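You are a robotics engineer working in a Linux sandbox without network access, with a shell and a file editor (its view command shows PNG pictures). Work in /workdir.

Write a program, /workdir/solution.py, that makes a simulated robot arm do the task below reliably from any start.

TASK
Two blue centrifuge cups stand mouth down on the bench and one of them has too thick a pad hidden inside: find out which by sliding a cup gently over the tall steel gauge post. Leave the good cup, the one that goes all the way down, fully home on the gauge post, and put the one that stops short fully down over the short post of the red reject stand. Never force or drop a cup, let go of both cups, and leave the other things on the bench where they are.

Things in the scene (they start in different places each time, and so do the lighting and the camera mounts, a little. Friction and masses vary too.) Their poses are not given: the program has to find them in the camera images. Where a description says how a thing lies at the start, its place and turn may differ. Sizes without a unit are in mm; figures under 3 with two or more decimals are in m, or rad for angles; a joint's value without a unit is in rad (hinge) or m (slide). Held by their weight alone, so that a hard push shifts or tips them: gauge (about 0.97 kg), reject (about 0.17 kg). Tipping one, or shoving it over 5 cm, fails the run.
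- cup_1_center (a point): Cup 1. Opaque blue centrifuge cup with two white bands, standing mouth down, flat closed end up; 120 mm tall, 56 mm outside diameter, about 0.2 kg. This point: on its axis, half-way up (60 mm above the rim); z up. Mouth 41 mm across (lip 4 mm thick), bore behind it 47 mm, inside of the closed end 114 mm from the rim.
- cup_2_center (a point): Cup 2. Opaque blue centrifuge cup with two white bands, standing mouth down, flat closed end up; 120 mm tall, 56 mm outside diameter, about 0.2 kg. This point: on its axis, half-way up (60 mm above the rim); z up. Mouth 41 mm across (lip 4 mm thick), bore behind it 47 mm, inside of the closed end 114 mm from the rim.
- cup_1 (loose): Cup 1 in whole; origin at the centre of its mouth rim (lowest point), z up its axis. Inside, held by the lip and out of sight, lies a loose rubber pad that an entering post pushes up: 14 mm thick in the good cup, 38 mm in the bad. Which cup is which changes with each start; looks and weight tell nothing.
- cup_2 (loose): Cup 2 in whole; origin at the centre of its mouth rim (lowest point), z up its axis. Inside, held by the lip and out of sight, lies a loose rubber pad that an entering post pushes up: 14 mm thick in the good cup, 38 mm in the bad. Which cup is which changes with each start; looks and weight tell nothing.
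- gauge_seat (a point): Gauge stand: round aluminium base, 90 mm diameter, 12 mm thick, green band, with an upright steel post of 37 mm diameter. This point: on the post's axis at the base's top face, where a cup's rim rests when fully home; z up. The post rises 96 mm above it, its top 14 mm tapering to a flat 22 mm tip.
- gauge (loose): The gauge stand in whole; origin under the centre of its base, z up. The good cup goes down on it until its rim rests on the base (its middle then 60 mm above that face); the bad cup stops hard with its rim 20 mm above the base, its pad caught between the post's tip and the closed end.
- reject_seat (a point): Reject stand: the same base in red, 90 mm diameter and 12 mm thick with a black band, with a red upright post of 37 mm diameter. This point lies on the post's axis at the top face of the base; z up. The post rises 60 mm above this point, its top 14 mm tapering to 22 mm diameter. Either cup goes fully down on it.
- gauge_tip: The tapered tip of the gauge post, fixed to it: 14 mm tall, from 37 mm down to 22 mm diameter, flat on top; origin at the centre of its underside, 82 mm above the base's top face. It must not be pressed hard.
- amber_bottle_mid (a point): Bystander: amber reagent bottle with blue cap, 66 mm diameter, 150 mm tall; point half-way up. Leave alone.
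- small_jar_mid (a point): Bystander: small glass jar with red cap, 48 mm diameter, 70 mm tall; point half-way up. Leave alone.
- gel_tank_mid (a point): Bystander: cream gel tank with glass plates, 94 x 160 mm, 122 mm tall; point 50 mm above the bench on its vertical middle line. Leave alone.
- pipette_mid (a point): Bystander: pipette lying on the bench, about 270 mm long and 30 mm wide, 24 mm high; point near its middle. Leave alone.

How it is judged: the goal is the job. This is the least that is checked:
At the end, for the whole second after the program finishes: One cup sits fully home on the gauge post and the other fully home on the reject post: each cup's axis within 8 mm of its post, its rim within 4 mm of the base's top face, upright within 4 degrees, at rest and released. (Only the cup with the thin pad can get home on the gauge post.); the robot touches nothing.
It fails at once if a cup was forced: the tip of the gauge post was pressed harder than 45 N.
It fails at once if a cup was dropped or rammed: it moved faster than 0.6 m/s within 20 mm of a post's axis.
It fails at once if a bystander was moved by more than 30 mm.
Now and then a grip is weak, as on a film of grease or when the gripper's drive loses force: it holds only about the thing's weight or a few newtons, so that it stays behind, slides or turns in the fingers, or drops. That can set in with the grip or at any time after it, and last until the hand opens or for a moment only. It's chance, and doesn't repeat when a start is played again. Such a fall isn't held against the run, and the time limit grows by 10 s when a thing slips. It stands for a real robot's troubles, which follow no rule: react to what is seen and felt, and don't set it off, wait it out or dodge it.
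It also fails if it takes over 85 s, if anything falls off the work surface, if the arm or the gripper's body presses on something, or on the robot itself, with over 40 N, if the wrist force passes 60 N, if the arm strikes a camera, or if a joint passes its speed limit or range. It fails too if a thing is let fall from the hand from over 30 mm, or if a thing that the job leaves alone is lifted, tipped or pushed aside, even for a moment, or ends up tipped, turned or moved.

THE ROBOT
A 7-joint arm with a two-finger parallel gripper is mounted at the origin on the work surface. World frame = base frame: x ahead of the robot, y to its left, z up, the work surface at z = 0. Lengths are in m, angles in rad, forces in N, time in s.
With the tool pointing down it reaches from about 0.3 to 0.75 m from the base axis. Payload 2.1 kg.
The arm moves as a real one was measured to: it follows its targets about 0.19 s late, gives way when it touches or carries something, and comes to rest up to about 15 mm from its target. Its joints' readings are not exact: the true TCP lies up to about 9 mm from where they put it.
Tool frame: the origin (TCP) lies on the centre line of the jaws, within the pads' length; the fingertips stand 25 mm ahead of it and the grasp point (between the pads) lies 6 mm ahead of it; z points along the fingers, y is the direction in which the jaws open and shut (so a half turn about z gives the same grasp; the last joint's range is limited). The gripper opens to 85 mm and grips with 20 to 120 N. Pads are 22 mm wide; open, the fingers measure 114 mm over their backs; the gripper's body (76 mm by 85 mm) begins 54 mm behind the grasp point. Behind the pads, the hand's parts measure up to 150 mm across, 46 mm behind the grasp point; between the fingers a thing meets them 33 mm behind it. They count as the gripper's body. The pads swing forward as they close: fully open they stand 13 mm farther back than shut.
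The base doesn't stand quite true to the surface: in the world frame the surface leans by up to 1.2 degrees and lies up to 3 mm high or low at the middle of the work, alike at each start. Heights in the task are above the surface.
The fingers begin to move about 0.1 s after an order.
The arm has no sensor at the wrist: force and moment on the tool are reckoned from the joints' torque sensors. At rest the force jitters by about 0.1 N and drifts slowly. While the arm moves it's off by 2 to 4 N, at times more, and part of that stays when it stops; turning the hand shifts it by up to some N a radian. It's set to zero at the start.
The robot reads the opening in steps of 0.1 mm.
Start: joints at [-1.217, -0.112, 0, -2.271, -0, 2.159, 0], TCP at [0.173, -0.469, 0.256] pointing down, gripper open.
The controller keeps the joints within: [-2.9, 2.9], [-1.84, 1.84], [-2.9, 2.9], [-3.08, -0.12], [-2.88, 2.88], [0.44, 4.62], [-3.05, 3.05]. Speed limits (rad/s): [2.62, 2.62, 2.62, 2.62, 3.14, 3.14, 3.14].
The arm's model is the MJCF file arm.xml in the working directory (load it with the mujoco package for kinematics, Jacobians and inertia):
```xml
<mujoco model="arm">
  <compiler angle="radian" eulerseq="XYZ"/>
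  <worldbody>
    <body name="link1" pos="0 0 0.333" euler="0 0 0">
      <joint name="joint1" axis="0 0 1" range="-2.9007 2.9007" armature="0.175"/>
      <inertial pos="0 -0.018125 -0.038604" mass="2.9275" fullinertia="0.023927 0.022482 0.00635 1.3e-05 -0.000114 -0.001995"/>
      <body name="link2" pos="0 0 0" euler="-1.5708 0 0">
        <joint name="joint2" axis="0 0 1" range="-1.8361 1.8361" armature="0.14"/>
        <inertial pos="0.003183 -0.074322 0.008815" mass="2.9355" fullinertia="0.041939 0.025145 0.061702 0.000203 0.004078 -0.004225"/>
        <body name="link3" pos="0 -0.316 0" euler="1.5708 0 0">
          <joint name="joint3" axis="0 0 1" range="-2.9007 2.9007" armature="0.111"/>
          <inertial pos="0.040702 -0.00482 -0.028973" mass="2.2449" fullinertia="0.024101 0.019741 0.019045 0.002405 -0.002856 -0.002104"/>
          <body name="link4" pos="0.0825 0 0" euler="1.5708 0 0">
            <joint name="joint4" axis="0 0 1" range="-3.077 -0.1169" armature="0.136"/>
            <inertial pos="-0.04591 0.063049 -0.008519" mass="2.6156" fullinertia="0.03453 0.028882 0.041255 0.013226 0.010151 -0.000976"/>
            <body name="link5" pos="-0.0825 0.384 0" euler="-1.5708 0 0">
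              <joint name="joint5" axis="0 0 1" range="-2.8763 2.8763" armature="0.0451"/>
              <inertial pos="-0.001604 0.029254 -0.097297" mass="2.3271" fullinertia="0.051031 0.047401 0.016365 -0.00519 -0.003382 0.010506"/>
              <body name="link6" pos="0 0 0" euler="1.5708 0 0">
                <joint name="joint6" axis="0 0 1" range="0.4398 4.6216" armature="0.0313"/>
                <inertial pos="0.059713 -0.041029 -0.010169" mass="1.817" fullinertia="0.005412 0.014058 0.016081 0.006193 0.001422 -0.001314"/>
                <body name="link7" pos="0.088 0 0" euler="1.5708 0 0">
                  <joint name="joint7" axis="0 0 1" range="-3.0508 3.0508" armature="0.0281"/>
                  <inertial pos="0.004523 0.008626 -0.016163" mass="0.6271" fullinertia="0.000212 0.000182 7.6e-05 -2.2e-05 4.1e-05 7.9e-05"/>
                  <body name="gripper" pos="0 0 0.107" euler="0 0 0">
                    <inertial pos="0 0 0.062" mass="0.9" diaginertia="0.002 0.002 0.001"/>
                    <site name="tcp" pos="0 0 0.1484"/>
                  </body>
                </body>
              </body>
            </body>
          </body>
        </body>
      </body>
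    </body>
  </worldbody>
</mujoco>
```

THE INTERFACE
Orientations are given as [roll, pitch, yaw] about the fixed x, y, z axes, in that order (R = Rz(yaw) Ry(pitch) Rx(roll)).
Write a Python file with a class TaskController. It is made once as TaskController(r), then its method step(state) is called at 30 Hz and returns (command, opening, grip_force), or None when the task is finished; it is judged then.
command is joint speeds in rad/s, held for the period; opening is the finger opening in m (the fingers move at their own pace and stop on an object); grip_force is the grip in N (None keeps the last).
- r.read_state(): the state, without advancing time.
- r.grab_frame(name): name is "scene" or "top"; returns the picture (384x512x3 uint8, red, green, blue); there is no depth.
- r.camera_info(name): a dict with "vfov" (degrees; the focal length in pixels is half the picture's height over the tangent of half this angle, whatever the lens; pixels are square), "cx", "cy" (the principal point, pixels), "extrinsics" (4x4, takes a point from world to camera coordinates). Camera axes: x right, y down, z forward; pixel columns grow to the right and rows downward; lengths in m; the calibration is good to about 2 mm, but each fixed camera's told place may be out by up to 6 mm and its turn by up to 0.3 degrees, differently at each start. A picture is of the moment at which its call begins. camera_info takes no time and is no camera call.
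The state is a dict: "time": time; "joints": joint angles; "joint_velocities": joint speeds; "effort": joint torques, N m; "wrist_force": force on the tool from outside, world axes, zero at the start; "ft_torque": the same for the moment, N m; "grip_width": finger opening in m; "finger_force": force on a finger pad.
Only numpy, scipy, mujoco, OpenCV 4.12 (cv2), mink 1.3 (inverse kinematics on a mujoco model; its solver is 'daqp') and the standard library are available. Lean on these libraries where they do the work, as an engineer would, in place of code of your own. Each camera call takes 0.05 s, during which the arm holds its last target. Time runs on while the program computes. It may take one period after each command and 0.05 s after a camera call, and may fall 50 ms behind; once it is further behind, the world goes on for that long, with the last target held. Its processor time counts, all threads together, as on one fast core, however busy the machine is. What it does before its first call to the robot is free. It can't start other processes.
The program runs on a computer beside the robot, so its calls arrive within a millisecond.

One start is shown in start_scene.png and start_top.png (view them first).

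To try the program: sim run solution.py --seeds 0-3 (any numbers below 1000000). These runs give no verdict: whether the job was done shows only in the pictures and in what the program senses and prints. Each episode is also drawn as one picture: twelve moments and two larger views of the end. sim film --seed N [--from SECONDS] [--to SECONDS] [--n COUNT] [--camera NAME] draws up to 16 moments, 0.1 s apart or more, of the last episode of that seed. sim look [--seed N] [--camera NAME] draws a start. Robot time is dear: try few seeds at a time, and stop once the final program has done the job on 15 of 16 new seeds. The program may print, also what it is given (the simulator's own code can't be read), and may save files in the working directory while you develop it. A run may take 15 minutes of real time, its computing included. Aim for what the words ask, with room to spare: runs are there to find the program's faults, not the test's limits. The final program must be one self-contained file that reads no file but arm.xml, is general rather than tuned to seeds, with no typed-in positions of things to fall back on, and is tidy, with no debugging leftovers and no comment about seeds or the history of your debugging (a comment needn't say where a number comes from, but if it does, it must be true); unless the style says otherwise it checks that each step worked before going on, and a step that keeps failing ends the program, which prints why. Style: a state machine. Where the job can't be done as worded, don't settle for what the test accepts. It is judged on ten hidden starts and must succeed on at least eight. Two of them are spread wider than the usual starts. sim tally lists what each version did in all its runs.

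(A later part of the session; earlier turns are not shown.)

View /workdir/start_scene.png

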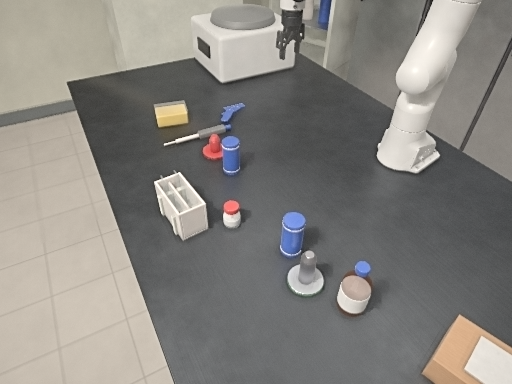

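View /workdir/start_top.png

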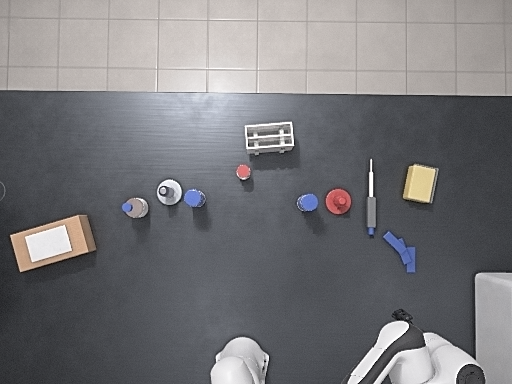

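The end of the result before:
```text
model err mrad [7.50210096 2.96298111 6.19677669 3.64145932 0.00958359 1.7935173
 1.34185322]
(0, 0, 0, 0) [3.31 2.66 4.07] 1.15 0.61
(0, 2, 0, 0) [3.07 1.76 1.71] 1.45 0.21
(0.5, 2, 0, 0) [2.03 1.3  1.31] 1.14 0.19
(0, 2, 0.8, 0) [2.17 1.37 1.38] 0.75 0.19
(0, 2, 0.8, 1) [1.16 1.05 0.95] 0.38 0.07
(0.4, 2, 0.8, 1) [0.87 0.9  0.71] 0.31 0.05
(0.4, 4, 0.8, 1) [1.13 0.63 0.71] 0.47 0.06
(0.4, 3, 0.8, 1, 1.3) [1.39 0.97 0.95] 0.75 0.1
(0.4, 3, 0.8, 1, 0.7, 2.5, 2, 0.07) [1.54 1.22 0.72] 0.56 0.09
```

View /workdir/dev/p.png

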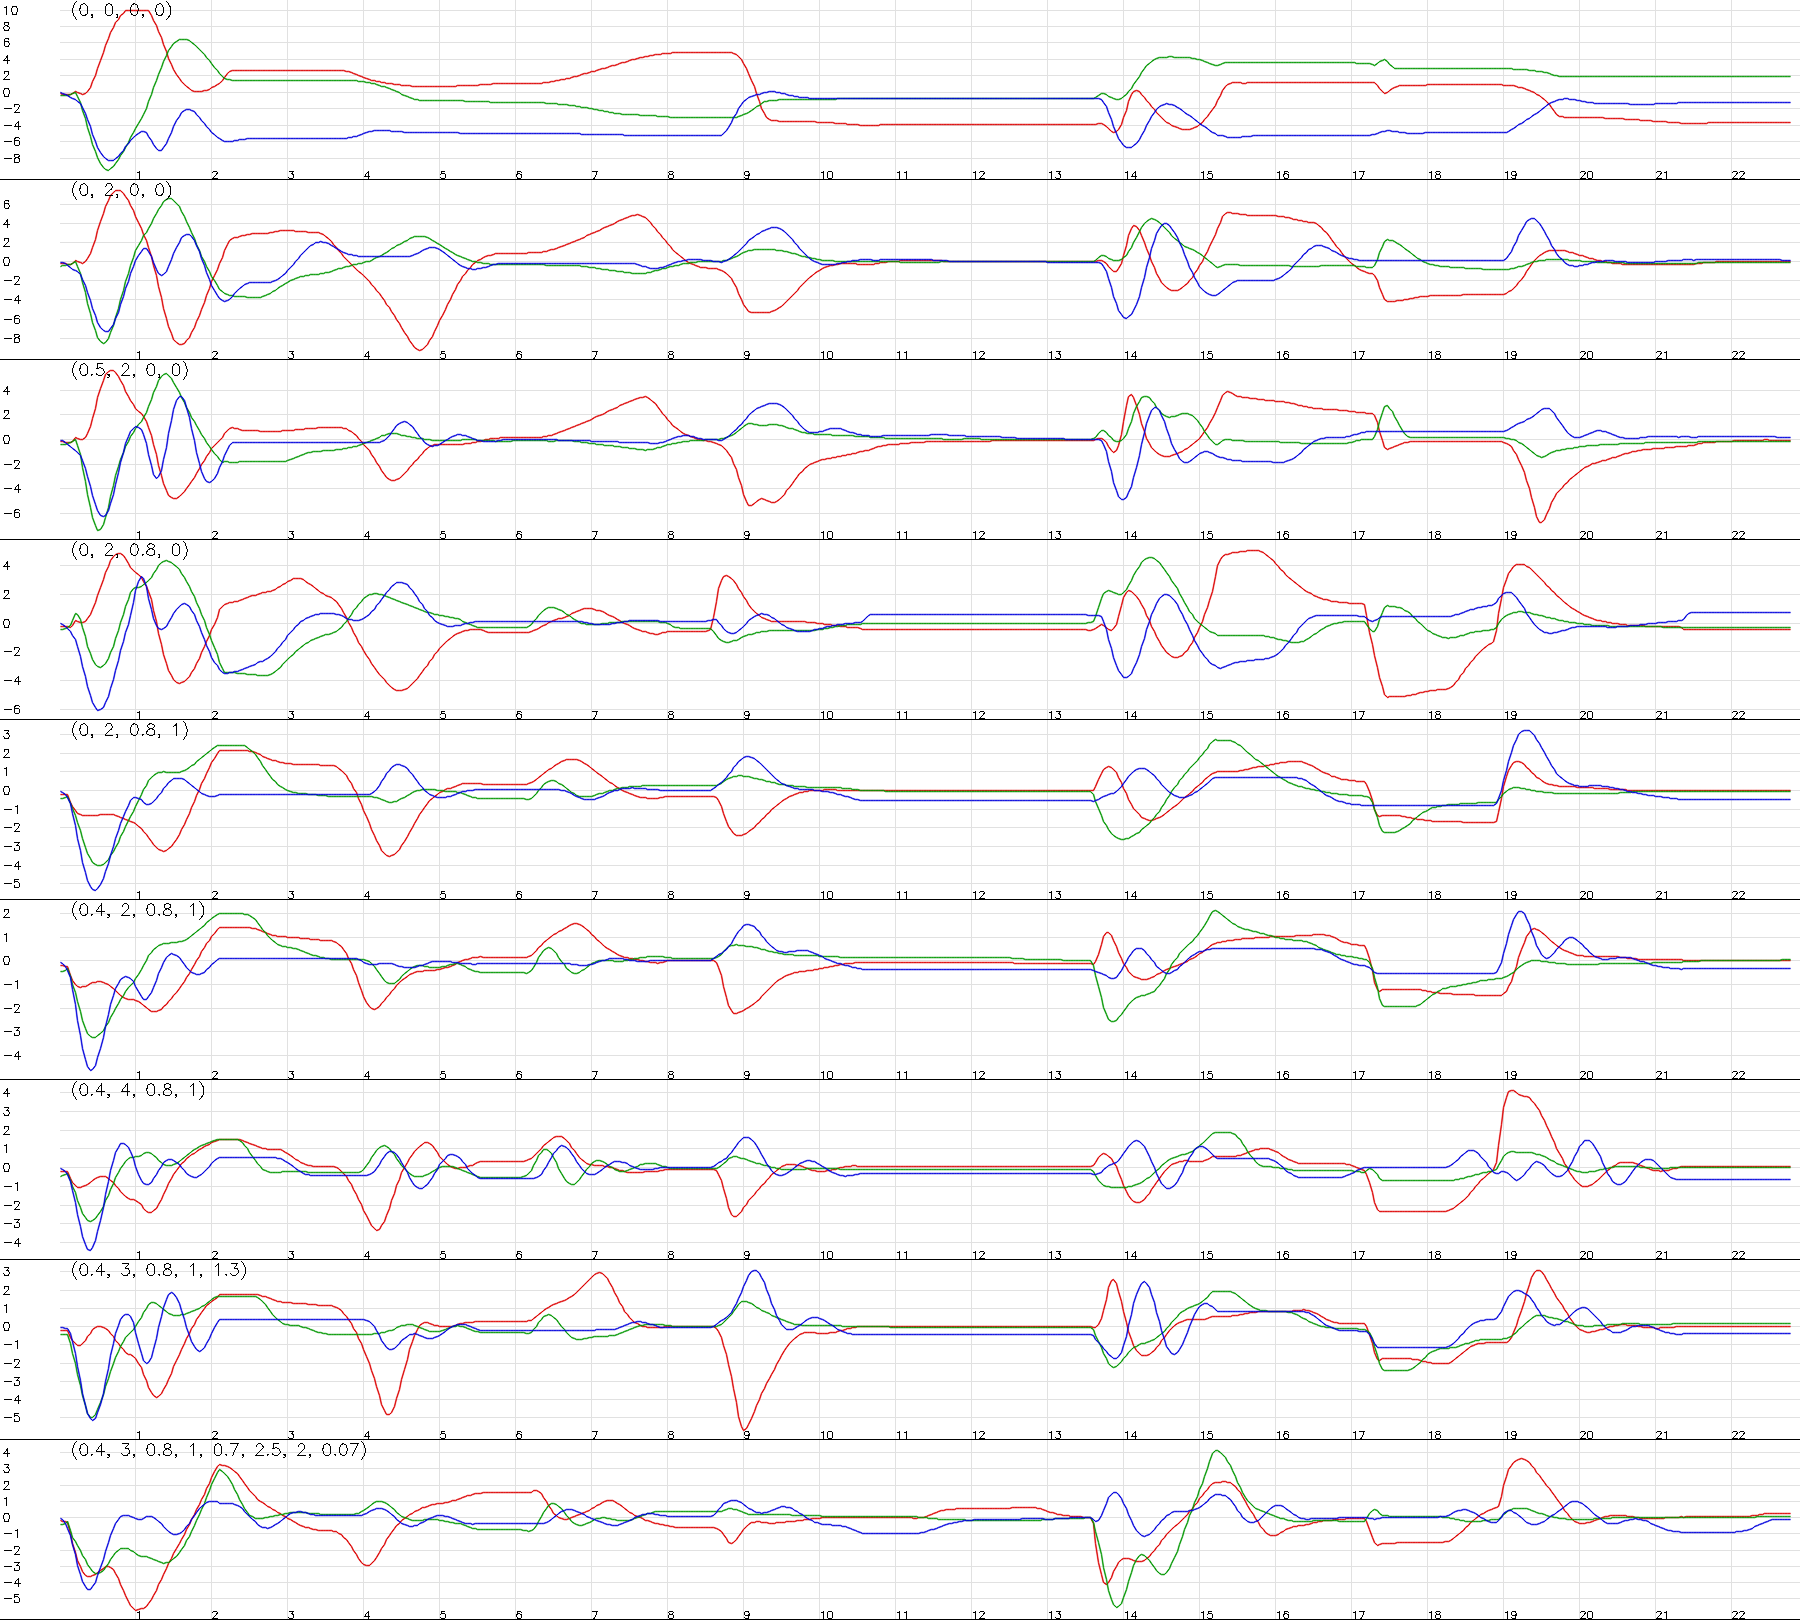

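```bash
cd /workdir; cat > solution.py <<'E'
"""Sort two centrifuge cups by trying one of them on a gauge post.

A state machine (TaskController) runs the job.  It rests on three helpers:
  Bench  what the two cameras show: stands, cups and the clutter around them;
  Arm    smooth tool motions, with the arm's lag and friction compensated;
  Hand   a Kalman filter for where the hand, and the cup in it, really are.
All positions are in the frame of the adjusted cameras, except inside Arm.
"""
from collections import deque
from dataclasses import dataclass

import cv2
import mink
import mujoco
import numpy as np
from scipy.optimize import least_squares
from scipy.spatial import cKDTree
from scipy.spatial.transform import Rotation

cv2.setNumThreads(1)

DT = 1 / 30
UP = np.array([0.0, 0.0, 1.0])

# Sizes of the things, in m.
CUP_H, CUP_R = 0.120, 0.028
BAND_R, BAND_LOW, BAND_HIGH = 0.0287, 0.0175, 0.108   # white bands, measured in pictures
BASE_R, BASE_H = 0.045, 0.012
POST_R, TIP_R, TAPER = 0.0185, 0.011, 0.014
POST_H = {"gauge": 0.096, "reject": 0.060}
SHORT_BY = 0.020          # how far above its seat the bad cup stops on the gauge

# Handling.
OPEN, GRIP_FORCE = 0.085, 60.0
GRASP_DEPTH = 0.017       # TCP below the closed end of a held cup
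HOVER = 0.025             # rim above a post's tip before it is lowered
TRAVEL_Z = 0.200          # TCP height at which the empty hand clears everything
OVERFLY_Z = 0.180         # rim height at which a held cup clears everything
TOUCH_FORCE = 6.0
MAX_TRIES = 4


class Failure(Exception):
    """The job cannot go on; the message says why."""


class CupLost(Exception):
    """The fingers have closed past the cup they held."""


def unit(v):
    return v / np.linalg.norm(v, axis=-1, keepdims=True)


def gap(a, b):
    """Horizontal distance between two points."""
    return float(np.hypot(*(a - b)[:2]))


# ------------------------------------------------------------------ pictures

class Camera:
    """A pinhole camera, and the outlines that round things have in its picture."""

    def __init__(self, focal, centre, rot, pos):
        self.focal, self.centre, self.rot, self.pos = focal, centre, rot, pos

    @classmethod
    def told(cls, info, rows):
        ext = np.asarray(info["extrinsics"], float)
        focal = rows / 2 / np.tan(np.radians(info["vfov"]) / 2)
        return cls(focal, np.array([info["cx"], info["cy"]]), ext[:3, :3], -ext[:3, :3].T @ ext[:3, 3])

    def moved(self, by):
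        turn = Rotation.from_rotvec(by[3:]).as_matrix()
        return Camera(self.focal, self.centre, self.rot @ turn, self.pos + by[:3])

    def project(self, points):
        local = (points - self.pos) @ self.rot.T
        return self.focal * local[..., :2] / local[..., 2:] + self.centre

    def ray(self, px):
        flat = (np.asarray(px, float) - self.centre) / self.focal
        return unit(np.concatenate([flat, np.ones_like(flat[..., :1])], -1) @ self.rot)

    def at_height(self, px, z):
        ray = self.ray(px)
        return self.pos + ray * (z - self.pos[2]) / ray[..., 2:]

    def pixels(self, size, z):
        """Length in pixels of something level at height z, seen from above."""
        return self.focal * size / (self.pos[2] - z)

    def arc(self, centre, radius, half_span=180, axis=UP, n=36):
        """Pixels and outward normals of the part of a circle that is nearest the camera."""
        side = unit(np.cross(axis, self.pos - centre))
        near = np.cross(side, axis)
        angle = np.radians(np.linspace(-half_span, half_span, n))[:, None]
        px, ahead = (self.project(centre + radius * (np.cos(a) * near + np.sin(a) * side))
                     for a in (angle, angle + 0.01))
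        normal = unit(ahead - px)[:, ::-1] * [1, -1]
        return px, normal * np.sign(((px - self.project(centre)) * normal).sum(1))[:, None]

    def flanks(self, foot, radius, low, high, axis=UP, n=12):
        """Pixels and outward normals of the two straight sides of a cylinder."""
        side = unit(np.cross(axis, self.pos - foot))
        spine = foot + np.linspace(low, high, n)[:, None] * axis
        px = self.project(np.r_[spine + radius * side, spine - radius * side])
        return px, unit(px - self.project(np.r_[spine, spine]))


class Picture:
    def __init__(self, rgb):
        r, g, b = cv2.split(np.asarray(rgb, np.float32))
        self.light = 0.3 * r + 0.59 * g + 0.11 * b
        self.blue = b - (r + g) / 2
        self.red = r - (g + b) / 2


def sample(img, px):
    return cv2.remap(img, px.astype(np.float32), None, cv2.INTER_CUBIC, borderMode=cv2.BORDER_REPLICATE)


def edge(img, outline, signed=True, reach=0.8):
    """Cue: the image falls (or, unsigned, changes) outwards across the outline."""
    px, normal = outline

    def score(shifts):
        step = sample(img, px + shifts - reach * normal) - sample(img, px + shifts + reach * normal)
        return (np.sqrt(abs(step)) * (np.sign(step) if signed else 1)).mean(1)
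    return score


def ridge(img, outline, reach=1.5):
    """Cue: a thin bright line runs along the outline."""
    px, normal = outline

    def score(shifts):
        beside = np.maximum(sample(img, px + shifts - reach * normal), sample(img, px + shifts + reach * normal))
        return np.sqrt(np.maximum(sample(img, px + shifts) - beside, 0)).mean(1)
    return score


def match(cues, window):
    """The shift in pixels at which the cues fit best, and their mean score there."""
    best = np.zeros(2)
    for half, step in ((window, 1.0), (0.75, 0.25), (0.2, 0.1)):
        grid = np.arange(-half, half + 1e-6, step)
        shifts = np.stack(np.meshgrid(grid, grid), -1).reshape(-1, 1, 2) + best
        total = sum(cue(shifts) for cue in cues) / len(cues)
        best = shifts[total.argmax(), 0]
    return best, float(total.max())


def disc_response(img, radius):
    """Near 1 at the centre of a bright disc of this radius, whatever its contrast."""
    k = int(radius + 3)
    y, x = np.mgrid[-k:k + 1, -k:k + 1].astype(np.float32)
    dist = np.hypot(x, y) + 1e-6
    ring = np.exp(-0.5 * ((dist - radius) / 0.7) ** 2)
    ring /= ring.sum()
    gx, gy = (cv2.Sobel(img, cv2.CV_32F, *order) / 8 for order in ((1, 0), (0, 1)))
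    strength = np.hypot(gx, gy) + 8
    return -cv2.filter2D(gx / strength, -1, ring * x / dist) - cv2.filter2D(gy / strength, -1, ring * y / dist)


def peaks(response, count, floor):
    response, found = response.copy(), []
    for _ in range(count):
        _, value, _, at = cv2.minMaxLoc(response)
        if value > floor:
            found.append(np.array(at, float))
        cv2.circle(response, at, 10, -1, -1)
    return found


# --------------------------------------------------------------------- bench

@dataclass
class Cup:
    rim: np.ndarray           # centre of the mouth
    place: str = "bench"      # "bench", "gauge" or "reject"
    lift: float = 0.0         # rim above the bench, or above the seat of its stand


class Bench:
    """Finds the things on the bench.  A thing's position is the centre of its underside."""

    SEEN = 3.0                # least score of a match that is believed
    MID = 0.04                # height of the point by which a thing is sighted from the side

    def __init__(self, robot):
        self.robot = robot
        self.top = self.scene = None
        self.origin, self.normal = np.zeros(3), UP
        self.stands, self.cups, self.clutter = {}, [], np.zeros((0, 3))

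    def shoot(self, name, frames=1):
        return Picture(np.mean([self.robot.grab_frame(name) for _ in range(frames)], 0, np.float32))

    def ground(self, point):
        """The point of the bench under a point."""
        return point - self.normal * self.height(point)

    def height(self, point):
        return float((point - self.origin) @ self.normal)

    def seat(self, name):
        return self.stands[name] + BASE_H * self.normal

    def foot(self, camera, px, height):
        """The point of the bench under what is seen at px and lies at this height."""
        ray = camera.ray(px)
        reach = (height - self.height(camera.pos)) / (ray @ self.normal)
        return camera.pos + ray * reach[..., None] - height * self.normal

    def top_cues(self, kind, pic, foot):
        if kind == "cup":
            return [edge(pic.blue, self.top.arc(foot + CUP_H * self.normal, CUP_R), reach=1.2)]
        rim = self.top.arc(foot + BASE_H * self.normal, BASE_R, n=48)
        return [edge(pic.light, rim)] + ([edge(pic.red, rim, reach=1.2)] if kind == "reject" else [])

    def scene_cues(self, kind, pic, foot):
        cam = self.scene
        if kind == "cup":
            return [ridge(pic.light, cam.arc(foot + h * self.normal, BAND_R, 80)) for h in (BAND_LOW, BAND_HIGH)]
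        face = foot + BASE_H * self.normal
        rim = cam.arc(face, BASE_R, 140, n=48)
        cues = [edge(pic.light, rim, signed=kind == "gauge"),
                edge(pic.light, cam.flanks(face, POST_R, 0.005, POST_H[kind] - TAPER), signed=False),
                edge(pic.light, cam.arc(face + POST_H[kind] * self.normal, TIP_R, n=16))]
        return cues + ([edge(pic.red, rim, reach=1.2)] if kind == "reject" else [])

    def refine_from_above(self, kind, pic, px):
        height = CUP_H if kind == "cup" else BASE_H
        return px + match(self.top_cues(kind, pic, self.foot(self.top, px, height)), 2)[0]

    def stand_response(self, pic):
        radius = self.top.pixels(BASE_R, BASE_H)
        red = disc_response(pic.red, radius)
        return {"gauge": disc_response(pic.light, radius) - np.maximum(red, 0), "reject": red}

    def cup_ends(self, pic):
        """Pixels at which the round end of an upright cup is seen from above."""
        response = disc_response(pic.blue, self.top.pixels(CUP_R, CUP_H))
        return [self.refine_from_above("cup", pic, px) for px in peaks(response, 2, 0.52)]

    def first_look(self):
        """Find both stands and both cups, and fit cameras and bench plane to them."""
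        top, scene = self.shoot("top", 2), self.shoot("scene", 2)
        self.top, self.scene = (Camera.told(self.robot.camera_info(name), len(top.light))
                                for name in ("top", "scene"))
        things = [(name, self.refine_from_above(name, top, px), BASE_H)
                  for name, response in self.stand_response(top).items() for px in peaks(response, 1, 0.3)]
        things += [("cup", px, CUP_H) for px in self.cup_ends(top)]
        if len(things) < 4:
            return False
        feet = [self.foot(self.top, px, height) for _, px, height in things]
        cues = [self.scene_cues(kind, scene, foot) for (kind, _, _), foot in zip(things, feet)]
        common, _ = match(sum(cues, []), 10)
        sightings = []
        for (kind, _, _), foot in zip(things, feet):
            foot = self.foot(self.scene, self.scene.project(foot + self.MID * UP) + common, self.MID)
            shift, score = match(self.scene_cues(kind, scene, foot), 3)
            sightings.append((self.scene.project(foot + self.MID * UP) + shift, score > self.SEEN))
        feet = self.adjust(things, sightings, np.array(feet))
        self.stands = {"gauge": feet[0], "reject": feet[1]}
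        self.cups = [Cup(foot) for foot in feet[2:]]
        self.map_clutter(top)
        return True

    def adjust(self, things, sightings, feet):
        """Bundle adjustment of the camera poses, the bench plane and the things on it."""
        middle = feet.mean(0)
        prior = np.r_[np.full(12, 0.003), 0.002, 0.008, 0.008]
        heights = np.array([height for _, _, height in things])[:, None]
        top_px = np.array([px for _, px, _ in things])
        scene_px, seen = (np.array(column) for column in zip(*sightings))

        def unpack(x):
            xy = x[15:].reshape(-1, 2)
            points = np.c_[xy, x[12] + (xy - middle[:2]) @ x[13:15]]
            return self.top.moved(x[:6]), self.scene.moved(x[6:12]), points, unit(np.r_[-x[13:15], 1])

        def residual(x):
            top, scene, points, normal = unpack(x)
            errors = np.r_[top.project(points + heights * normal) - top_px,
                           (scene.project(points + self.MID * normal) - scene_px)[seen]].ravel() / 0.25
            return np.r_[x[:15] / prior, errors / (1 + (errors / 2) ** 2) ** 0.25]

        fit = least_squares(residual, np.r_[np.zeros(15), feet[:, :2].ravel()], x_scale=0.003, max_nfev=20)
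        self.top, self.scene, feet, self.normal = unpack(fit.x)
        self.origin = feet.mean(0)
        return feet

    def look_again(self):
        """Update the stands and find the cups, with the arm out of the way."""
        top, scene = self.shoot("top", 2), self.shoot("scene", 2)
        for name, response in self.stand_response(top).items():
            near = np.zeros_like(response)
            cv2.circle(near, tuple(self.top.project(self.seat(name)).round().astype(int)), 15, 1, -1)
            for px in peaks(response * near, 1, 0.3):
                self.stands[name] = self.foot(self.top, self.refine_from_above(name, top, px), BASE_H)
        self.cups = [cup for px in self.cup_ends(top) if (cup := self.triangulate_cup(scene, px))]
        self.map_clutter(top)

    def triangulate_cup(self, scene, px):
        """Slide a cup along the top camera's ray until its bands fit the side view."""
        lifts = np.arange(-0.006, 0.120, 0.001)
        rims = np.array([self.foot(self.top, px, CUP_H + lift) + lift * self.normal for lift in lifts])
        ref = rims[len(rims) // 6]
        shifts = self.scene.project(rims + CUP_H / 2 * UP) - self.scene.project(ref + CUP_H / 2 * UP)
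        cues = self.scene_cues("cup", scene, ref)
        scores = np.max([sum(cue((shifts + [dx, 0])[:, None]) for cue in cues) / 2 for dx in (-1, 0, 1)], 0)
        if scores.max() < self.SEEN:
            return None
        rim = rims[scores.argmax()]
        for name in self.stands:
            if gap(rim, self.stands[name]) < 0.012:
                return Cup(rim, name, self.height(rim) - BASE_H)
        return Cup(rim, "bench", self.height(rim))

    def map_clutter(self, top):
        """Take every strong edge seen from above, but for the low stand bases, for something tall."""
        mask = cv2.Canny(np.clip(top.light, 0, 255).astype(np.uint8), 150, 320, L2gradient=True)
        for name in self.stands:
            centre = tuple(self.top.project(self.seat(name)).round().astype(int))
            cv2.circle(mask, centre, int(self.top.pixels(BASE_R, BASE_H)) + 4, 0, -1)
        points = [self.foot(self.top, np.argwhere(mask)[:, ::-1], CUP_H)]
        angle = np.linspace(0, 2 * np.pi, 16, endpoint=False)
        circle = np.c_[np.cos(angle), np.sin(angle), 0 * angle]
        points += [foot + POST_R * circle for foot in self.stands.values()]
        points += [cup.rim + CUP_R * circle for cup in self.cups]
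        self.clutter = np.vstack(points)

    def obstacles(self, *ignored):
        """Search tree of the clutter, without what stands at the ignored points."""
        keep = np.ones(len(self.clutter), bool)
        for point in ignored:
            seen_foot = self.foot(self.top, self.top.project(self.ground(point)), CUP_H)
            for centre in (point, seen_foot):
                keep &= np.linalg.norm(self.clutter[:, :2] - centre[:2], axis=1) > CUP_R + 0.010
        return cKDTree(self.clutter[keep, :2])

    def sight_held_cup(self, rim, axis, window):
        """The ray on which the centre of a held cup's lower band is seen, or None."""
        pic, cam = self.shoot("scene"), self.scene
        band = rim + BAND_LOW * axis
        line = ridge(pic.light, cam.arc(band, BAND_R, 80, axis))
        blue = edge(pic.blue, cam.flanks(rim, CUP_R, 0.025, 0.060, axis), reach=2.0)
        shift, _ = match([line, blue], window)
        fine, score = match([lambda shifts: line(shifts + shift)], 0)
        self.last = (pic, band, shift + fine, score, blue(shift[None, None])[0])
        if score < self.SEEN or blue(shift[None, None])[0] < 1.5:
            return None
        return cam.ray(cam.project(band) + shift + fine)


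# ----------------------------------------------------------------------- arm

class Arm:
    """Follows a reference tool pose (pos, rot), given in the frame of the joint readings."""

    # The arm acts like these springs and dampers, in the joints and at the flange, with this
    # dry friction.  The values were checked against a logged free motion.
    K_JOINT = np.diag([40.0, 30, 50, 25, 35, 25, 10])
    D_JOINT = np.diag([4.0, 6, 5, 5, 3, 2, 1])
    K_FLANGE = np.diag([400.0] * 3 + [15] * 3)
    D_FLANGE = np.diag([37.0] * 3 + [2] * 3)
    FRICTION = np.array([0.54, 1.0, 0.55, 0.8, 0.8, 0.8, 0.36])
    KP, KI, MAX_SPEED = 0.4, 2.0, 2.0

    def __init__(self):
        self.model = mujoco.MjModel.from_xml_path("arm.xml")
        self.data = mujoco.MjData(self.model)
        self.ik = mink.Configuration(self.model)
        self.reach = mink.FrameTask("tcp", "site", 1.0, 0.5, lm_damping=1e-3)
        self.posture = mink.PostureTask(self.model, [0, 0, 0.02, 0, 0, 0, 0])
        self.posture.set_target(np.zeros(7))
        self.limits = [mink.ConfigurationLimit(self.model, min_distance_from_limits=0.08)]

    def start(self, joints):
        self.target = np.array(joints)
        self.ik.update(self.target)
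        self.plan = deque([self.target.copy()] * 4, maxlen=4)
        self.trim = np.zeros(7)
        self.yielding = False     # in contact the integral action is held
        self.sense(joints)
        self.pos, self.rot = self.tcp.copy(), Rotation.from_matrix(self.axes)

    def sense(self, joints):
        self.joints = np.array(joints)
        self.data.qpos[:] = joints
        mujoco.mj_forward(self.model, self.data)
        self.tcp = self.data.site_xpos[0].copy()
        self.axes = self.data.site_xmat[0].reshape(3, 3).copy()

    def jacobian(self, point):
        jac = np.zeros((6, 7))
        mujoco.mj_jac(self.model, self.data, jac[:3], jac[3:], point, self.model.body("gripper").id)
        return jac

    def command(self):
        """Joint speeds for this period."""
        self.reach.set_target(mink.SE3.from_rotation_and_translation(
            mink.SO3.from_matrix(self.rot.as_matrix()), self.pos))
        for _ in range(2):
            self.ik.integrate_inplace(
                mink.solve_ik(self.ik, [self.reach, self.posture], DT, "daqp", 1e-6, limits=self.limits), DT)
        self.plan.append(self.ik.q)
        due, before, now, ahead = self.plan
        speed, accel = (ahead - before) / (2 * DT), (ahead - 2 * now + before) / DT ** 2
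        jac = self.jacobian(self.data.body("gripper").xpos)
        stiffness = self.K_JOINT + jac.T @ self.K_FLANGE @ jac
        error = due - self.joints
        if not self.yielding:
            self.trim = np.clip(self.trim + self.KI * DT * stiffness @ error, -2.5 * self.FRICTION, 2.5 * self.FRICTION)
        torque = np.zeros(7)
        mujoco.mj_mulM(self.model, self.data, torque, np.clip(accel, -5, 5))
        torque += (self.D_JOINT + jac.T @ self.D_FLANGE @ jac) @ speed + self.trim
        torque += 0.8 * self.FRICTION * np.clip(speed / 0.005, -1, 1)
        wanted = now + self.KP * error + np.linalg.solve(stiffness, torque)
        rate = (wanted - self.target) / DT
        rate /= max(1.0, abs(rate).max() / self.MAX_SPEED)
        self.target += rate * DT
        return rate

    def glide(self, pos, rot=None, speed=0.3, via=None):
        """Move the reference along a line, or a parabola through via, with a smooth start and stop."""
        start, start_rot = self.pos, self.rot
        turn = np.zeros(3) if rot is None else (rot * start_rot.inv()).as_rotvec()
        bulge = np.zeros(3) if via is None else via - (start + pos) / 2
        length = np.hypot(np.linalg.norm(pos - start), 2.2 * np.linalg.norm(bulge))
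        duration = max(length / speed, 2.2 * np.sqrt(length), np.linalg.norm(turn) / 0.9, 0.2)
        steps = int(np.ceil(duration / DT))
        for u in np.arange(1, steps + 1) / steps:
            s = (1 - np.cos(np.pi * u)) / 2
            self.pos = start + s * (pos - start) + 4 * s * (1 - s) * bulge
            self.rot = Rotation.from_rotvec(s * turn) * start_rot
            yield


class Hand:
    """Estimates how the arm's readings differ from what the cameras see, and how the cup is held.

    State: joint offsets (7), shift and turn of the cameras' frame (3 + 3), and the held cup's rim in
    the tool frame (3).
    """

    RIM = slice(13, 16)

    def __init__(self, arm, middle):
        self.arm, self.middle = arm, middle
        self.x = np.zeros(16)
        self.cov = np.diag(np.r_[np.full(7, 0.003), np.full(3, 0.003), np.full(3, 0.003), np.zeros(3)] ** 2)

    def sensitivity(self, point):
        """How a point's seen position depends on the state, apart from the held cup."""
        return np.c_[self.arm.jacobian(point)[:3], np.eye(3), np.cross(np.eye(3), point - self.middle).T, np.zeros((3, 3))]

    def offset(self):
        return self.sensitivity(self.arm.tcp) @ self.x

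    def take_cup(self, rim_in_tool):
        self.x[self.RIM] = rim_in_tool
        self.cov[self.RIM], self.cov[:, self.RIM] = 0, 0
        self.loosen([0.015, 0.001, 0.015])

    def loosen(self, sigma):
        self.cov[self.RIM, self.RIM] += np.diag(np.square(sigma))

    def rim(self):
        """Where the held cup's rim is, and how that depends on the state."""
        model = self.sensitivity(self.arm.tcp + self.arm.axes @ self.x[self.RIM])
        model[:, self.RIM] = self.arm.axes
        return self.arm.tcp + model @ self.x, model

    def surprise(self, point, directions, sigma):
        """Mahalanobis distance of the claim that the rim is at point, along these directions."""
        miss, _, spread = self.innovation(point, directions, sigma)
        return float(np.sqrt(miss @ np.linalg.solve(spread, miss)))

    def observe(self, point, directions, sigma):
        miss, model, spread = self.innovation(point, directions, sigma)
        gain = np.linalg.solve(spread, model @ self.cov).T
        self.x += gain @ miss
        self.cov -= gain @ spread @ gain.T

    def innovation(self, point, directions, sigma):
        rim, model = self.rim()
        model = directions @ model
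        noise = np.diag(np.broadcast_to(np.square(sigma), len(directions)))
        return directions @ (point - rim), model, model @ self.cov @ model.T + noise


# ------------------------------------------------------------- state machine

class TaskController:
    """Each state is a generator that yields once per period and returns the next state."""

    def __init__(self, robot):
        self.arm, self.bench, self.hand = Arm(), Bench(robot), None
        self.state = robot.read_state()
        self.arm.start(self.state["joints"])
        self.opening, self.holding = OPEN, False
        self.cup = self.goal = None       # the cup in hand and the stand it is bound for
        self.bad_found = False
        self.tries = {}
        self.enter(self.survey)

    def enter(self, state):
        self.current, self.running = state, state()

    def step(self, state):
        self.state = state
        self.arm.sense(state["joints"])
        while True:
            try:
                if self.holding and state["grip_width"] < 2 * CUP_R - 0.008:
                    raise CupLost
                next(self.running)
                return self.arm.command(), self.opening, GRIP_FORCE
            except StopIteration as finished:
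                if finished.value is None:
                    return None
                self.enter(finished.value)
            except CupLost:
                self.say("the cup slipped out of the fingers")
                self.holding = False
                self.enter(self.release)
            except Failure as why:
                self.say(f"giving up: {why}")
                return None

    # -- helpers

    def say(self, text):
        print(f"{self.state['time']:5.1f} s  {text}")

    def retry(self, what):
        self.tries[what] = self.tries.get(what, 0) + 1
        if self.tries[what] >= MAX_TRIES:
            raise Failure(f"{what}, {MAX_TRIES} times")
        self.say(what)

    def wait(self, seconds):
        for _ in range(round(seconds / DT)):
            yield

    def settle(self, tolerance=0.0015, patience=0.8):
        yield from self.wait(0.2)
        for _ in range(round(patience / DT)):
            if np.linalg.norm(self.arm.tcp - self.arm.pos) < tolerance:
                break
            yield

    def pointing_down(self, yaw):
        lean = Rotation.from_rotvec(np.cross(UP, self.bench.normal))
        return lean * Rotation.from_euler("xyz", [np.pi, 0, yaw])

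    def best_turn(self, point):
        """The hand's turn at a point: fingers clear of the neighbours, with little turning."""
        now = self.arm.rot.as_euler("xyz")[2]
        yaws = now + np.radians(np.arange(-170, 171, 5))
        yaws = yaws[abs(yaws - np.arctan2(point[1], point[0])) < 2.2]
        jaw = np.c_[np.sin(yaws), -np.cos(yaws)]
        fingers = point[:2] + jaw[:, None] * np.array([-0.065, -0.045, 0.045, 0.065])[:, None]
        room = self.bench.obstacles(point).query(fingers)[0].min(1)
        return self.pointing_down(yaws[np.argmax(np.minimum(room, 0.050) - 0.004 * abs(yaws - now))])

    def rise_to(self, z, speed=0.3):
        yield from self.arm.glide(self.arm.pos + self.bench.normal * max(z - self.arm.pos[2], 0), speed=speed)

    def tcp_for(self, rim, rot):
        """The reference that brings the held cup's rim to a point."""
        return rim - rot.apply(self.hand.x[Hand.RIM]) - self.hand.offset()

    def rim_height(self):
        return self.bench.height(self.hand.rim()[0])

    def lower(self, distance, speed):
        """Lower the hand until it touches (True) or has gone the distance (False).

        speed gives the speed for the distance gone so far.
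        """
        start, gone, rate = self.arm.pos, 0.0, 0.0
        push = deque(maxlen=3)
        free = [self.state["wrist_force"][2] + 2.0]
        while gone < distance:
            rate += np.clip(min(speed(gone), 0.01 + 3 * (distance - gone)) - rate, -0.3 * DT, 0.3 * DT)
            gone += rate * DT
            self.arm.pos = start - gone * self.bench.normal
            yield
            push.append(self.state["wrist_force"][2])
            if 0.006 < gone < 0.022:
                free.append(push[-1])
            if np.mean(push) - np.median(free) > TOUCH_FORCE:
                return True
        return False

    def sight_cup(self, window=8):
        """Look at the held cup: returns a point on its rim's line of sight and the directions across it."""
        axis = -self.arm.axes[:, 2]
        ray = self.bench.sight_held_cup(self.hand.rim()[0], axis, window)
        if ray is None:
            return None
        side = unit(np.cross(ray, UP))
        return self.bench.scene.pos - BAND_LOW * axis, np.array([side, np.cross(side, ray)])

    def track_cup(self):
        """Update the held cup from a picture: "held", "slid", or None if it is not seen."""
        sighting = self.sight_cup(12)
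        if sighting is None:
            return None
        slid = self.hand.surprise(*sighting, 0.001) > 4
        if slid:
            self.hand.loosen([0.004, 0.0, 0.015])
        self.hand.observe(*sighting, 0.001)
        return "slid" if slid else "held"

    # -- states

    def survey(self):
        while not self.bench.first_look():
            self.retry("could not find both cups and both stands")
            yield
        self.hand = Hand(self.arm, self.bench.origin)
        return self.decide

    def decide(self):
        """Pick the next move from where the cups are."""
        yield
        cups = self.bench.cups
        if len(cups) < 2:
            self.retry("a cup is not to be seen upright")
            return self.inspect
        home = {cup.place for cup in cups if cup.place != "bench" and cup.lift < 0.006}
        if len(home) == 2:
            self.say("done: the good cup is home on the gauge, the bad one on the reject stand")
            return None
        perched = [cup for cup in cups if cup.place != "bench" and cup.place not in home]
        if perched:
            self.cup = perched[0]
            stopped = self.cup.place == "gauge" and abs(self.cup.lift - SHORT_BY) < 0.006
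            self.goal = "reject" if stopped and "reject" not in home else self.cup.place
        else:
            self.goal = "reject" if "gauge" in home else "gauge"
            self.cup = min((cup for cup in cups if cup.place == "bench"),
                           key=lambda cup: gap(cup.rim, self.arm.tcp) + gap(cup.rim, self.bench.stands[self.goal]))
        return self.approach

    def approach(self):
        grasp = self.cup.rim + (CUP_H - GRASP_DEPTH) * self.bench.normal
        above = grasp + max(0.07, TRAVEL_Z - grasp[2]) * self.bench.normal
        yield from self.arm.glide(above - self.hand.offset(), self.best_turn(self.cup.rim))
        yield from self.arm.glide(above - self.hand.offset())
        if (yield from self.lower(np.linalg.norm(above - grasp), lambda gone: 0.07)):
            self.retry("the hand touched something on its way down to the cup")
            return self.withdraw
        yield from self.settle()
        return self.grip

    def grip(self):
        self.arm.yielding = True
        self.opening = 0.0
        widths = deque(maxlen=6)
        for _ in range(60):
            yield
            widths.append(self.state["grip_width"])
            if widths[-1] < OPEN - 0.01 and np.ptp(widths) < 0.0004:
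                break
        if abs(widths[-1] - 2 * CUP_R) > 0.006:
            self.retry("the fingers did not close on a cup")
            return self.release
        self.holding = True
        self.hand.take_cup([0, 0, CUP_H - GRASP_DEPTH])
        self.hand.observe(self.cup.rim, self.arm.axes.T, [0.0015, 0.010, 0.0005])
        if (sighting := self.sight_cup(5)) and self.hand.surprise(*sighting, 0.001) < 4:
            self.hand.observe(*sighting, 0.001)
        return self.lift

    def lift(self):
        """Raise the cup straight up until it is clear, and see that it came along."""
        self.via, self.carry_height = self.plan_route()
        if self.cup.place == "bench":
            self.arm.yielding = False
        yield from self.arm.glide(self.arm.pos + (self.carry_height - self.rim_height()) * self.bench.normal, speed=0.1)
        self.arm.yielding = False
        yield from self.wait(0.15)
        self.say(f"lifted: {self.track_cup()}")
        return self.carry

    def plan_route(self):
        """A via point and rim height that take the cup to its stand, around things if that is possible."""
        start, end = self.cup.rim, self.bench.stands[self.goal]
        tips = [BASE_H + POST_H[name] for name in (self.goal, self.cup.place) if name in POST_H]
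        obstacles = self.bench.obstacles(start, end)
        across = unit(np.cross(UP, end - start + [1e-6, 0, 0]))
        s = np.linspace(0, 1, 40)[:, None]
        for bulge in sorted(np.arange(-0.16, 0.161, 0.02), key=abs):
            path = start + s * (end - start) + 4 * s * (1 - s) * bulge * across
            radius = np.linalg.norm(path[:, :2], axis=1)
            room = obstacles.query(path[:, :2])[0]
            needed = min(CUP_R + 0.030, room[0] - 0.003, room[-1] - 0.003)
            if room.min() > max(needed, CUP_R + 0.015) and 0.32 < radius.min() and radius.max() < 0.76:
                return bulge * across, max(tips) + HOVER
        return np.zeros(3), OVERFLY_Z

    def carry(self):
        stand = self.bench.stands[self.goal]
        rot = self.best_turn(stand)
        end = self.tcp_for(stand + self.carry_height * self.bench.normal, rot)
        yield from self.arm.glide(end, rot, 0.2, (self.arm.pos + end) / 2 + self.via)
        return self.align

    def align(self):
        """Bring the mouth over the post, by eye."""
        hover = self.bench.seat(self.goal) + (POST_H[self.goal] + HOVER) * self.bench.normal
        yield from self.arm.glide(self.tcp_for(hover, self.arm.rot))
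        for _ in range(3):
            yield from self.settle(patience=0.4)
            seen = self.track_cup()
            shift = self.tcp_for(hover, self.arm.rot) - self.arm.pos
            self.say(f"align {seen} {np.round(shift*1e3,1)}")
            yield from self.arm.glide(self.arm.pos + shift)
            if np.linalg.norm(shift) < 0.003:
                break
        return self.insert

    def insert(self):
        """Slide the cup down the post until it stops."""
        travel = self.rim_height() - BASE_H

        def speed(gone):
            left = travel - gone
            self.arm.yielding = left < POST_H[self.goal] - 0.008
            return 0.055 if SHORT_BY + 0.015 < left < POST_H[self.goal] - TAPER - 0.005 else 0.028

        touched = yield from self.lower(travel + 0.025, speed)
        lift = self.rim_height() - BASE_H
        self.say(f"stopped {touched} {lift*1e3:.1f} off {np.round((self.hand.rim()[0]-self.bench.seat(self.goal))*1e3,1)}")
        yield from self.arm.glide(self.arm.tcp - 0.002 * self.bench.normal)
        if self.goal == "gauge" and abs(lift - SHORT_BY) < 0.007:
            self.cup = Cup(self.hand.rim()[0], "gauge", lift)
            self.goal = "reject"
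            return self.lift
        if lift > 0.008:
            self.retry("the cup caught on the post")
            yield from self.arm.glide(self.arm.pos + (travel - lift) * self.bench.normal, speed=0.1)
            self.arm.yielding = False
            return self.align
        return self.release

    def release(self):
        self.holding, self.opening = False, OPEN
        for _ in range(60):
            yield
            if self.state["grip_width"] > OPEN - 0.005:
                return self.withdraw
        raise Failure("the fingers do not open")

    def withdraw(self):
        self.arm.yielding = False
        yield from self.rise_to(max(TRAVEL_Z + 0.02, self.arm.pos[2] + 0.05))
        return self.inspect

    def inspect(self):
        """Draw the arm back out of both cameras' way and look at the bench."""
        yield from self.arm.glide(np.array([0.28, np.clip(self.arm.pos[1], -0.15, 0.15), 0.30]))
        self.bench.look_again()
        self.say(f"{self.bench.cups} {self.bench.stands}")
        return self.decide
E
cat > dev/mk.py <<'E'
import sys
src=open('/workdir/solution.py').read()
extra=open(sys.argv[1]).read() if len(sys.argv)>1 else ''
open('/workdir/dev/run.py','w').write(src+'''
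import pickle
np.set_printoptions(precision=4,suppress=True,linewidth=200)
class _R:
    def __init__(s,r): s.r=r; s.frames=[]
    def read_state(s): return s.r.read_state()
    def camera_info(s,n): return s.r.camera_info(n)
    def grab_frame(s,n):
        st=s.r.read_state(); f=s.r.grab_frame(n); s.frames.append((st['time'],n,f,st['joints'],s.c.current.__name__)); return f
_T=TaskController
class TaskController(_T):
    def __init__(s,r):
        s.R=_R(r); s.R.c=s; s.log=[]; s.marks=[]; s.id=int(abs(r.camera_info('top')['extrinsics'][0,3])*1e7); print('id',s.id); s.saved=0; super().__init__(s.R)
    def enter(s,st):
        s.marks.append((s.state['time'],st.__name__)); super().enter(st)
    def save(s):
        pickle.dump(dict(log=s.log,marks=s.marks,frames=s.R.frames,info={n:s.R.camera_info(n) for n in ('top','scene')}),open('/workdir/dev/logs/%d.pkl'%s.id,'wb'))
    def step(s,st):
        try: o=super().step(st)
        except BaseException:
            s.save(); raise
        s.log.append(dict(st,ref=s.arm.pos.copy(),tcp=s.arm.tcp,axes=s.arm.axes,rot=s.arm.rot.as_matrix(),trim=s.arm.trim.copy(),x=s.hand.x.copy() if s.hand else np.zeros(16),holding=s.holding))
        if o is None or (st['time']>80 and not s.saved): s.save(); s.saved=1
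        return o
'''+extra)
E
cat > dev/go.sh <<'E'
#!/bin/bash
cd /workdir; mkdir -p dev/logs; python dev/mk.py $2; sim run dev/run.py --seeds $1 > dev/out.txt; cat dev/out.txt >> dev/all.txt; grep -v "^    id " dev/out.txt
grep -E "^seed [0-9]+:|^    id " dev/out.txt | paste - - | awk '{gsub(":","",$2); system(sprintf("mv dev/logs/%d.pkl dev/logs/s%d.pkl 2>/dev/null",$NF,$2))}'
E
chmod +x dev/go.sh
cat > dev/p2.py <<'E'
from plot import *; import pickle,sys
D=pickle.load(open(f'dev/logs/s{sys.argv[1]}.pkl','rb')); L=D['log']
if len(sys.argv)>2: L=[l for l in L if float(sys.argv[2])<l['time']<float(sys.argv[3])]
g=lambda k:np.array([l[k] for l in L]); t=g('time')
dl=lambda a,n=4:np.r_[[a[0]]*n,a[:-n]]
plot(t,[('tcp',g('tcp')),('err mm',np.clip((g('tcp')-dl(g('ref')))*1e3,-12,12)),('tilt err',(g('axes')[:,:2,2]-dl(g('rot'))[:,:2,2])*57.3),('F',g('wrist_force')),('width mm, finger N',np.c_[g('grip_width')*1e3,g('finger_force')]),('dt',np.r_[0,np.diff(t)])],'dev/p.png',marks=D['marks'])
E
cat > dev/t1.py <<'E'
import sys,pickle,time; sys.path.insert(0,'.')
from solution import *
class R:
    def __init__(s,d): s.d=d
    def grab_frame(s,n): return s.d[n]
    def camera_info(s,n): return s.d[n+'_info']
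ims=[]
for i in range(16):
    d=pickle.load(open(f'data/s{i}.pkl','rb')); b=Bench(R(d)); t=time.time(); ok=b.first_look(); t1=time.time(); c0=[c.rim for c in b.cups]; b.look_again()
    print(i,ok,round(t1-t,2),round(time.time()-t1,2),b.origin.round(4),b.normal.round(4),[(c.place,round(c.lift*1e3,1)) for c in b.cups])
    im=d['top'][...,::-1].copy()
    for p in b.top.project(b.clutter+CUP_H*UP).round().astype(int): cv2.circle(im,tuple(p),0,(0,255,0))
    ims.append(im)
cv2.imwrite('dev/m.png',np.vstack([np.hstack(ims[i*4:i*4+4]) for i in range(4)]))
E
python dev/t1.py
```

View /workdir/dev/m.png

```text
0 True 0.2 0.17 [ 5.156e-01 -2.110e-02  5.000e-04] [-0.0041  0.0023  1.    ] [('bench', 0.0), ('bench', 0.0)]
1 True 0.18 0.15 [ 5.865e-01 -1.120e-02 -1.000e-04] [-0.0035  0.0038  1.    ] [('bench', 0.0), ('bench', 0.0)]
2 True 0.28 0.18 [ 0.5632  0.0338 -0.0006] [-0.0032  0.001   1.    ] [('bench', -1.0), ('bench', -0.0)]
3 True 0.29 0.17 [ 0.4874 -0.0298 -0.0007] [-0.0021  0.0073  1.    ] [('bench', -1.0), ('bench', 1.0)]
4 True 0.29 0.17 [6.232e-01 6.840e-02 4.000e-04] [9.0e-04 5.2e-03 1.0e+00] [('bench', -0.0), ('bench', -1.0)]
5 True 0.31 0.17 [ 5.669e-01 -5.300e-03  1.000e-04] [-1.0e-04  4.9e-03  1.0e+00] [('bench', -1.0), ('bench', 0.0)]
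6 True 0.28 0.17 [ 6.201e-01 -4.050e-02 -3.000e-04] [-0.0049  0.009   0.9999] [('bench', -2.0), ('bench', 0.0)]
7 True 0.31 0.19 [ 6.016e-01  4.700e-03 -1.000e-04] [-0.0027  0.0066  1.    ] [('bench', -1.0), ('bench', 0.0)]
8 True 0.27 0.15 [ 5.288e-01 -2.740e-02 -5.000e-04] [-0.0055  0.0075  1.    ] [('bench', -1.0), ('bench', -0.0)]
9 True 0.23 0.15 [ 0.5848  0.075  -0.    ] [-2.4e-03 -4.0e-04  1.0e+00] [('bench', 0.0), ('bench', 1.0)]
10 True 0.29 0.18 [ 6.143e-01  6.730e-02 -4.000e-04] [-0.0049  0.0081  1.    ] [('bench', -0.0), ('bench', -0.0)]
11 True 0.31 0.17 [ 5.319e-01 -2.080e-02 -1.000e-04] [-0.0011  0.0067  1.    ] [('bench', -1.0), ('bench', 0.0)]
12 True 0.26 0.17 [ 5.224e-01  7.150e-02 -2.000e-04] [-0.0045  0.006   1.    ] [('bench', 0.0), ('bench', -1.0)]
13 True 0.25 0.16 [5.877e-01 4.000e-02 4.000e-04] [-0.0061  0.0014  1.    ] [('bench', 1.0), ('bench', -1.0)]
14 True 0.19 0.11 [ 5.662e-01  1.530e-02 -5.000e-04] [-0.0058  0.0012  1.    ] [('bench', 0.0), ('bench', -1.0)]
15 True 0.18 0.12 [ 5.606e-01 -8.340e-02 -2.000e-04] [-1.7e-03  8.0e-04  1.0e+00] [('bench', -0.0), ('bench', -1.0)]
```

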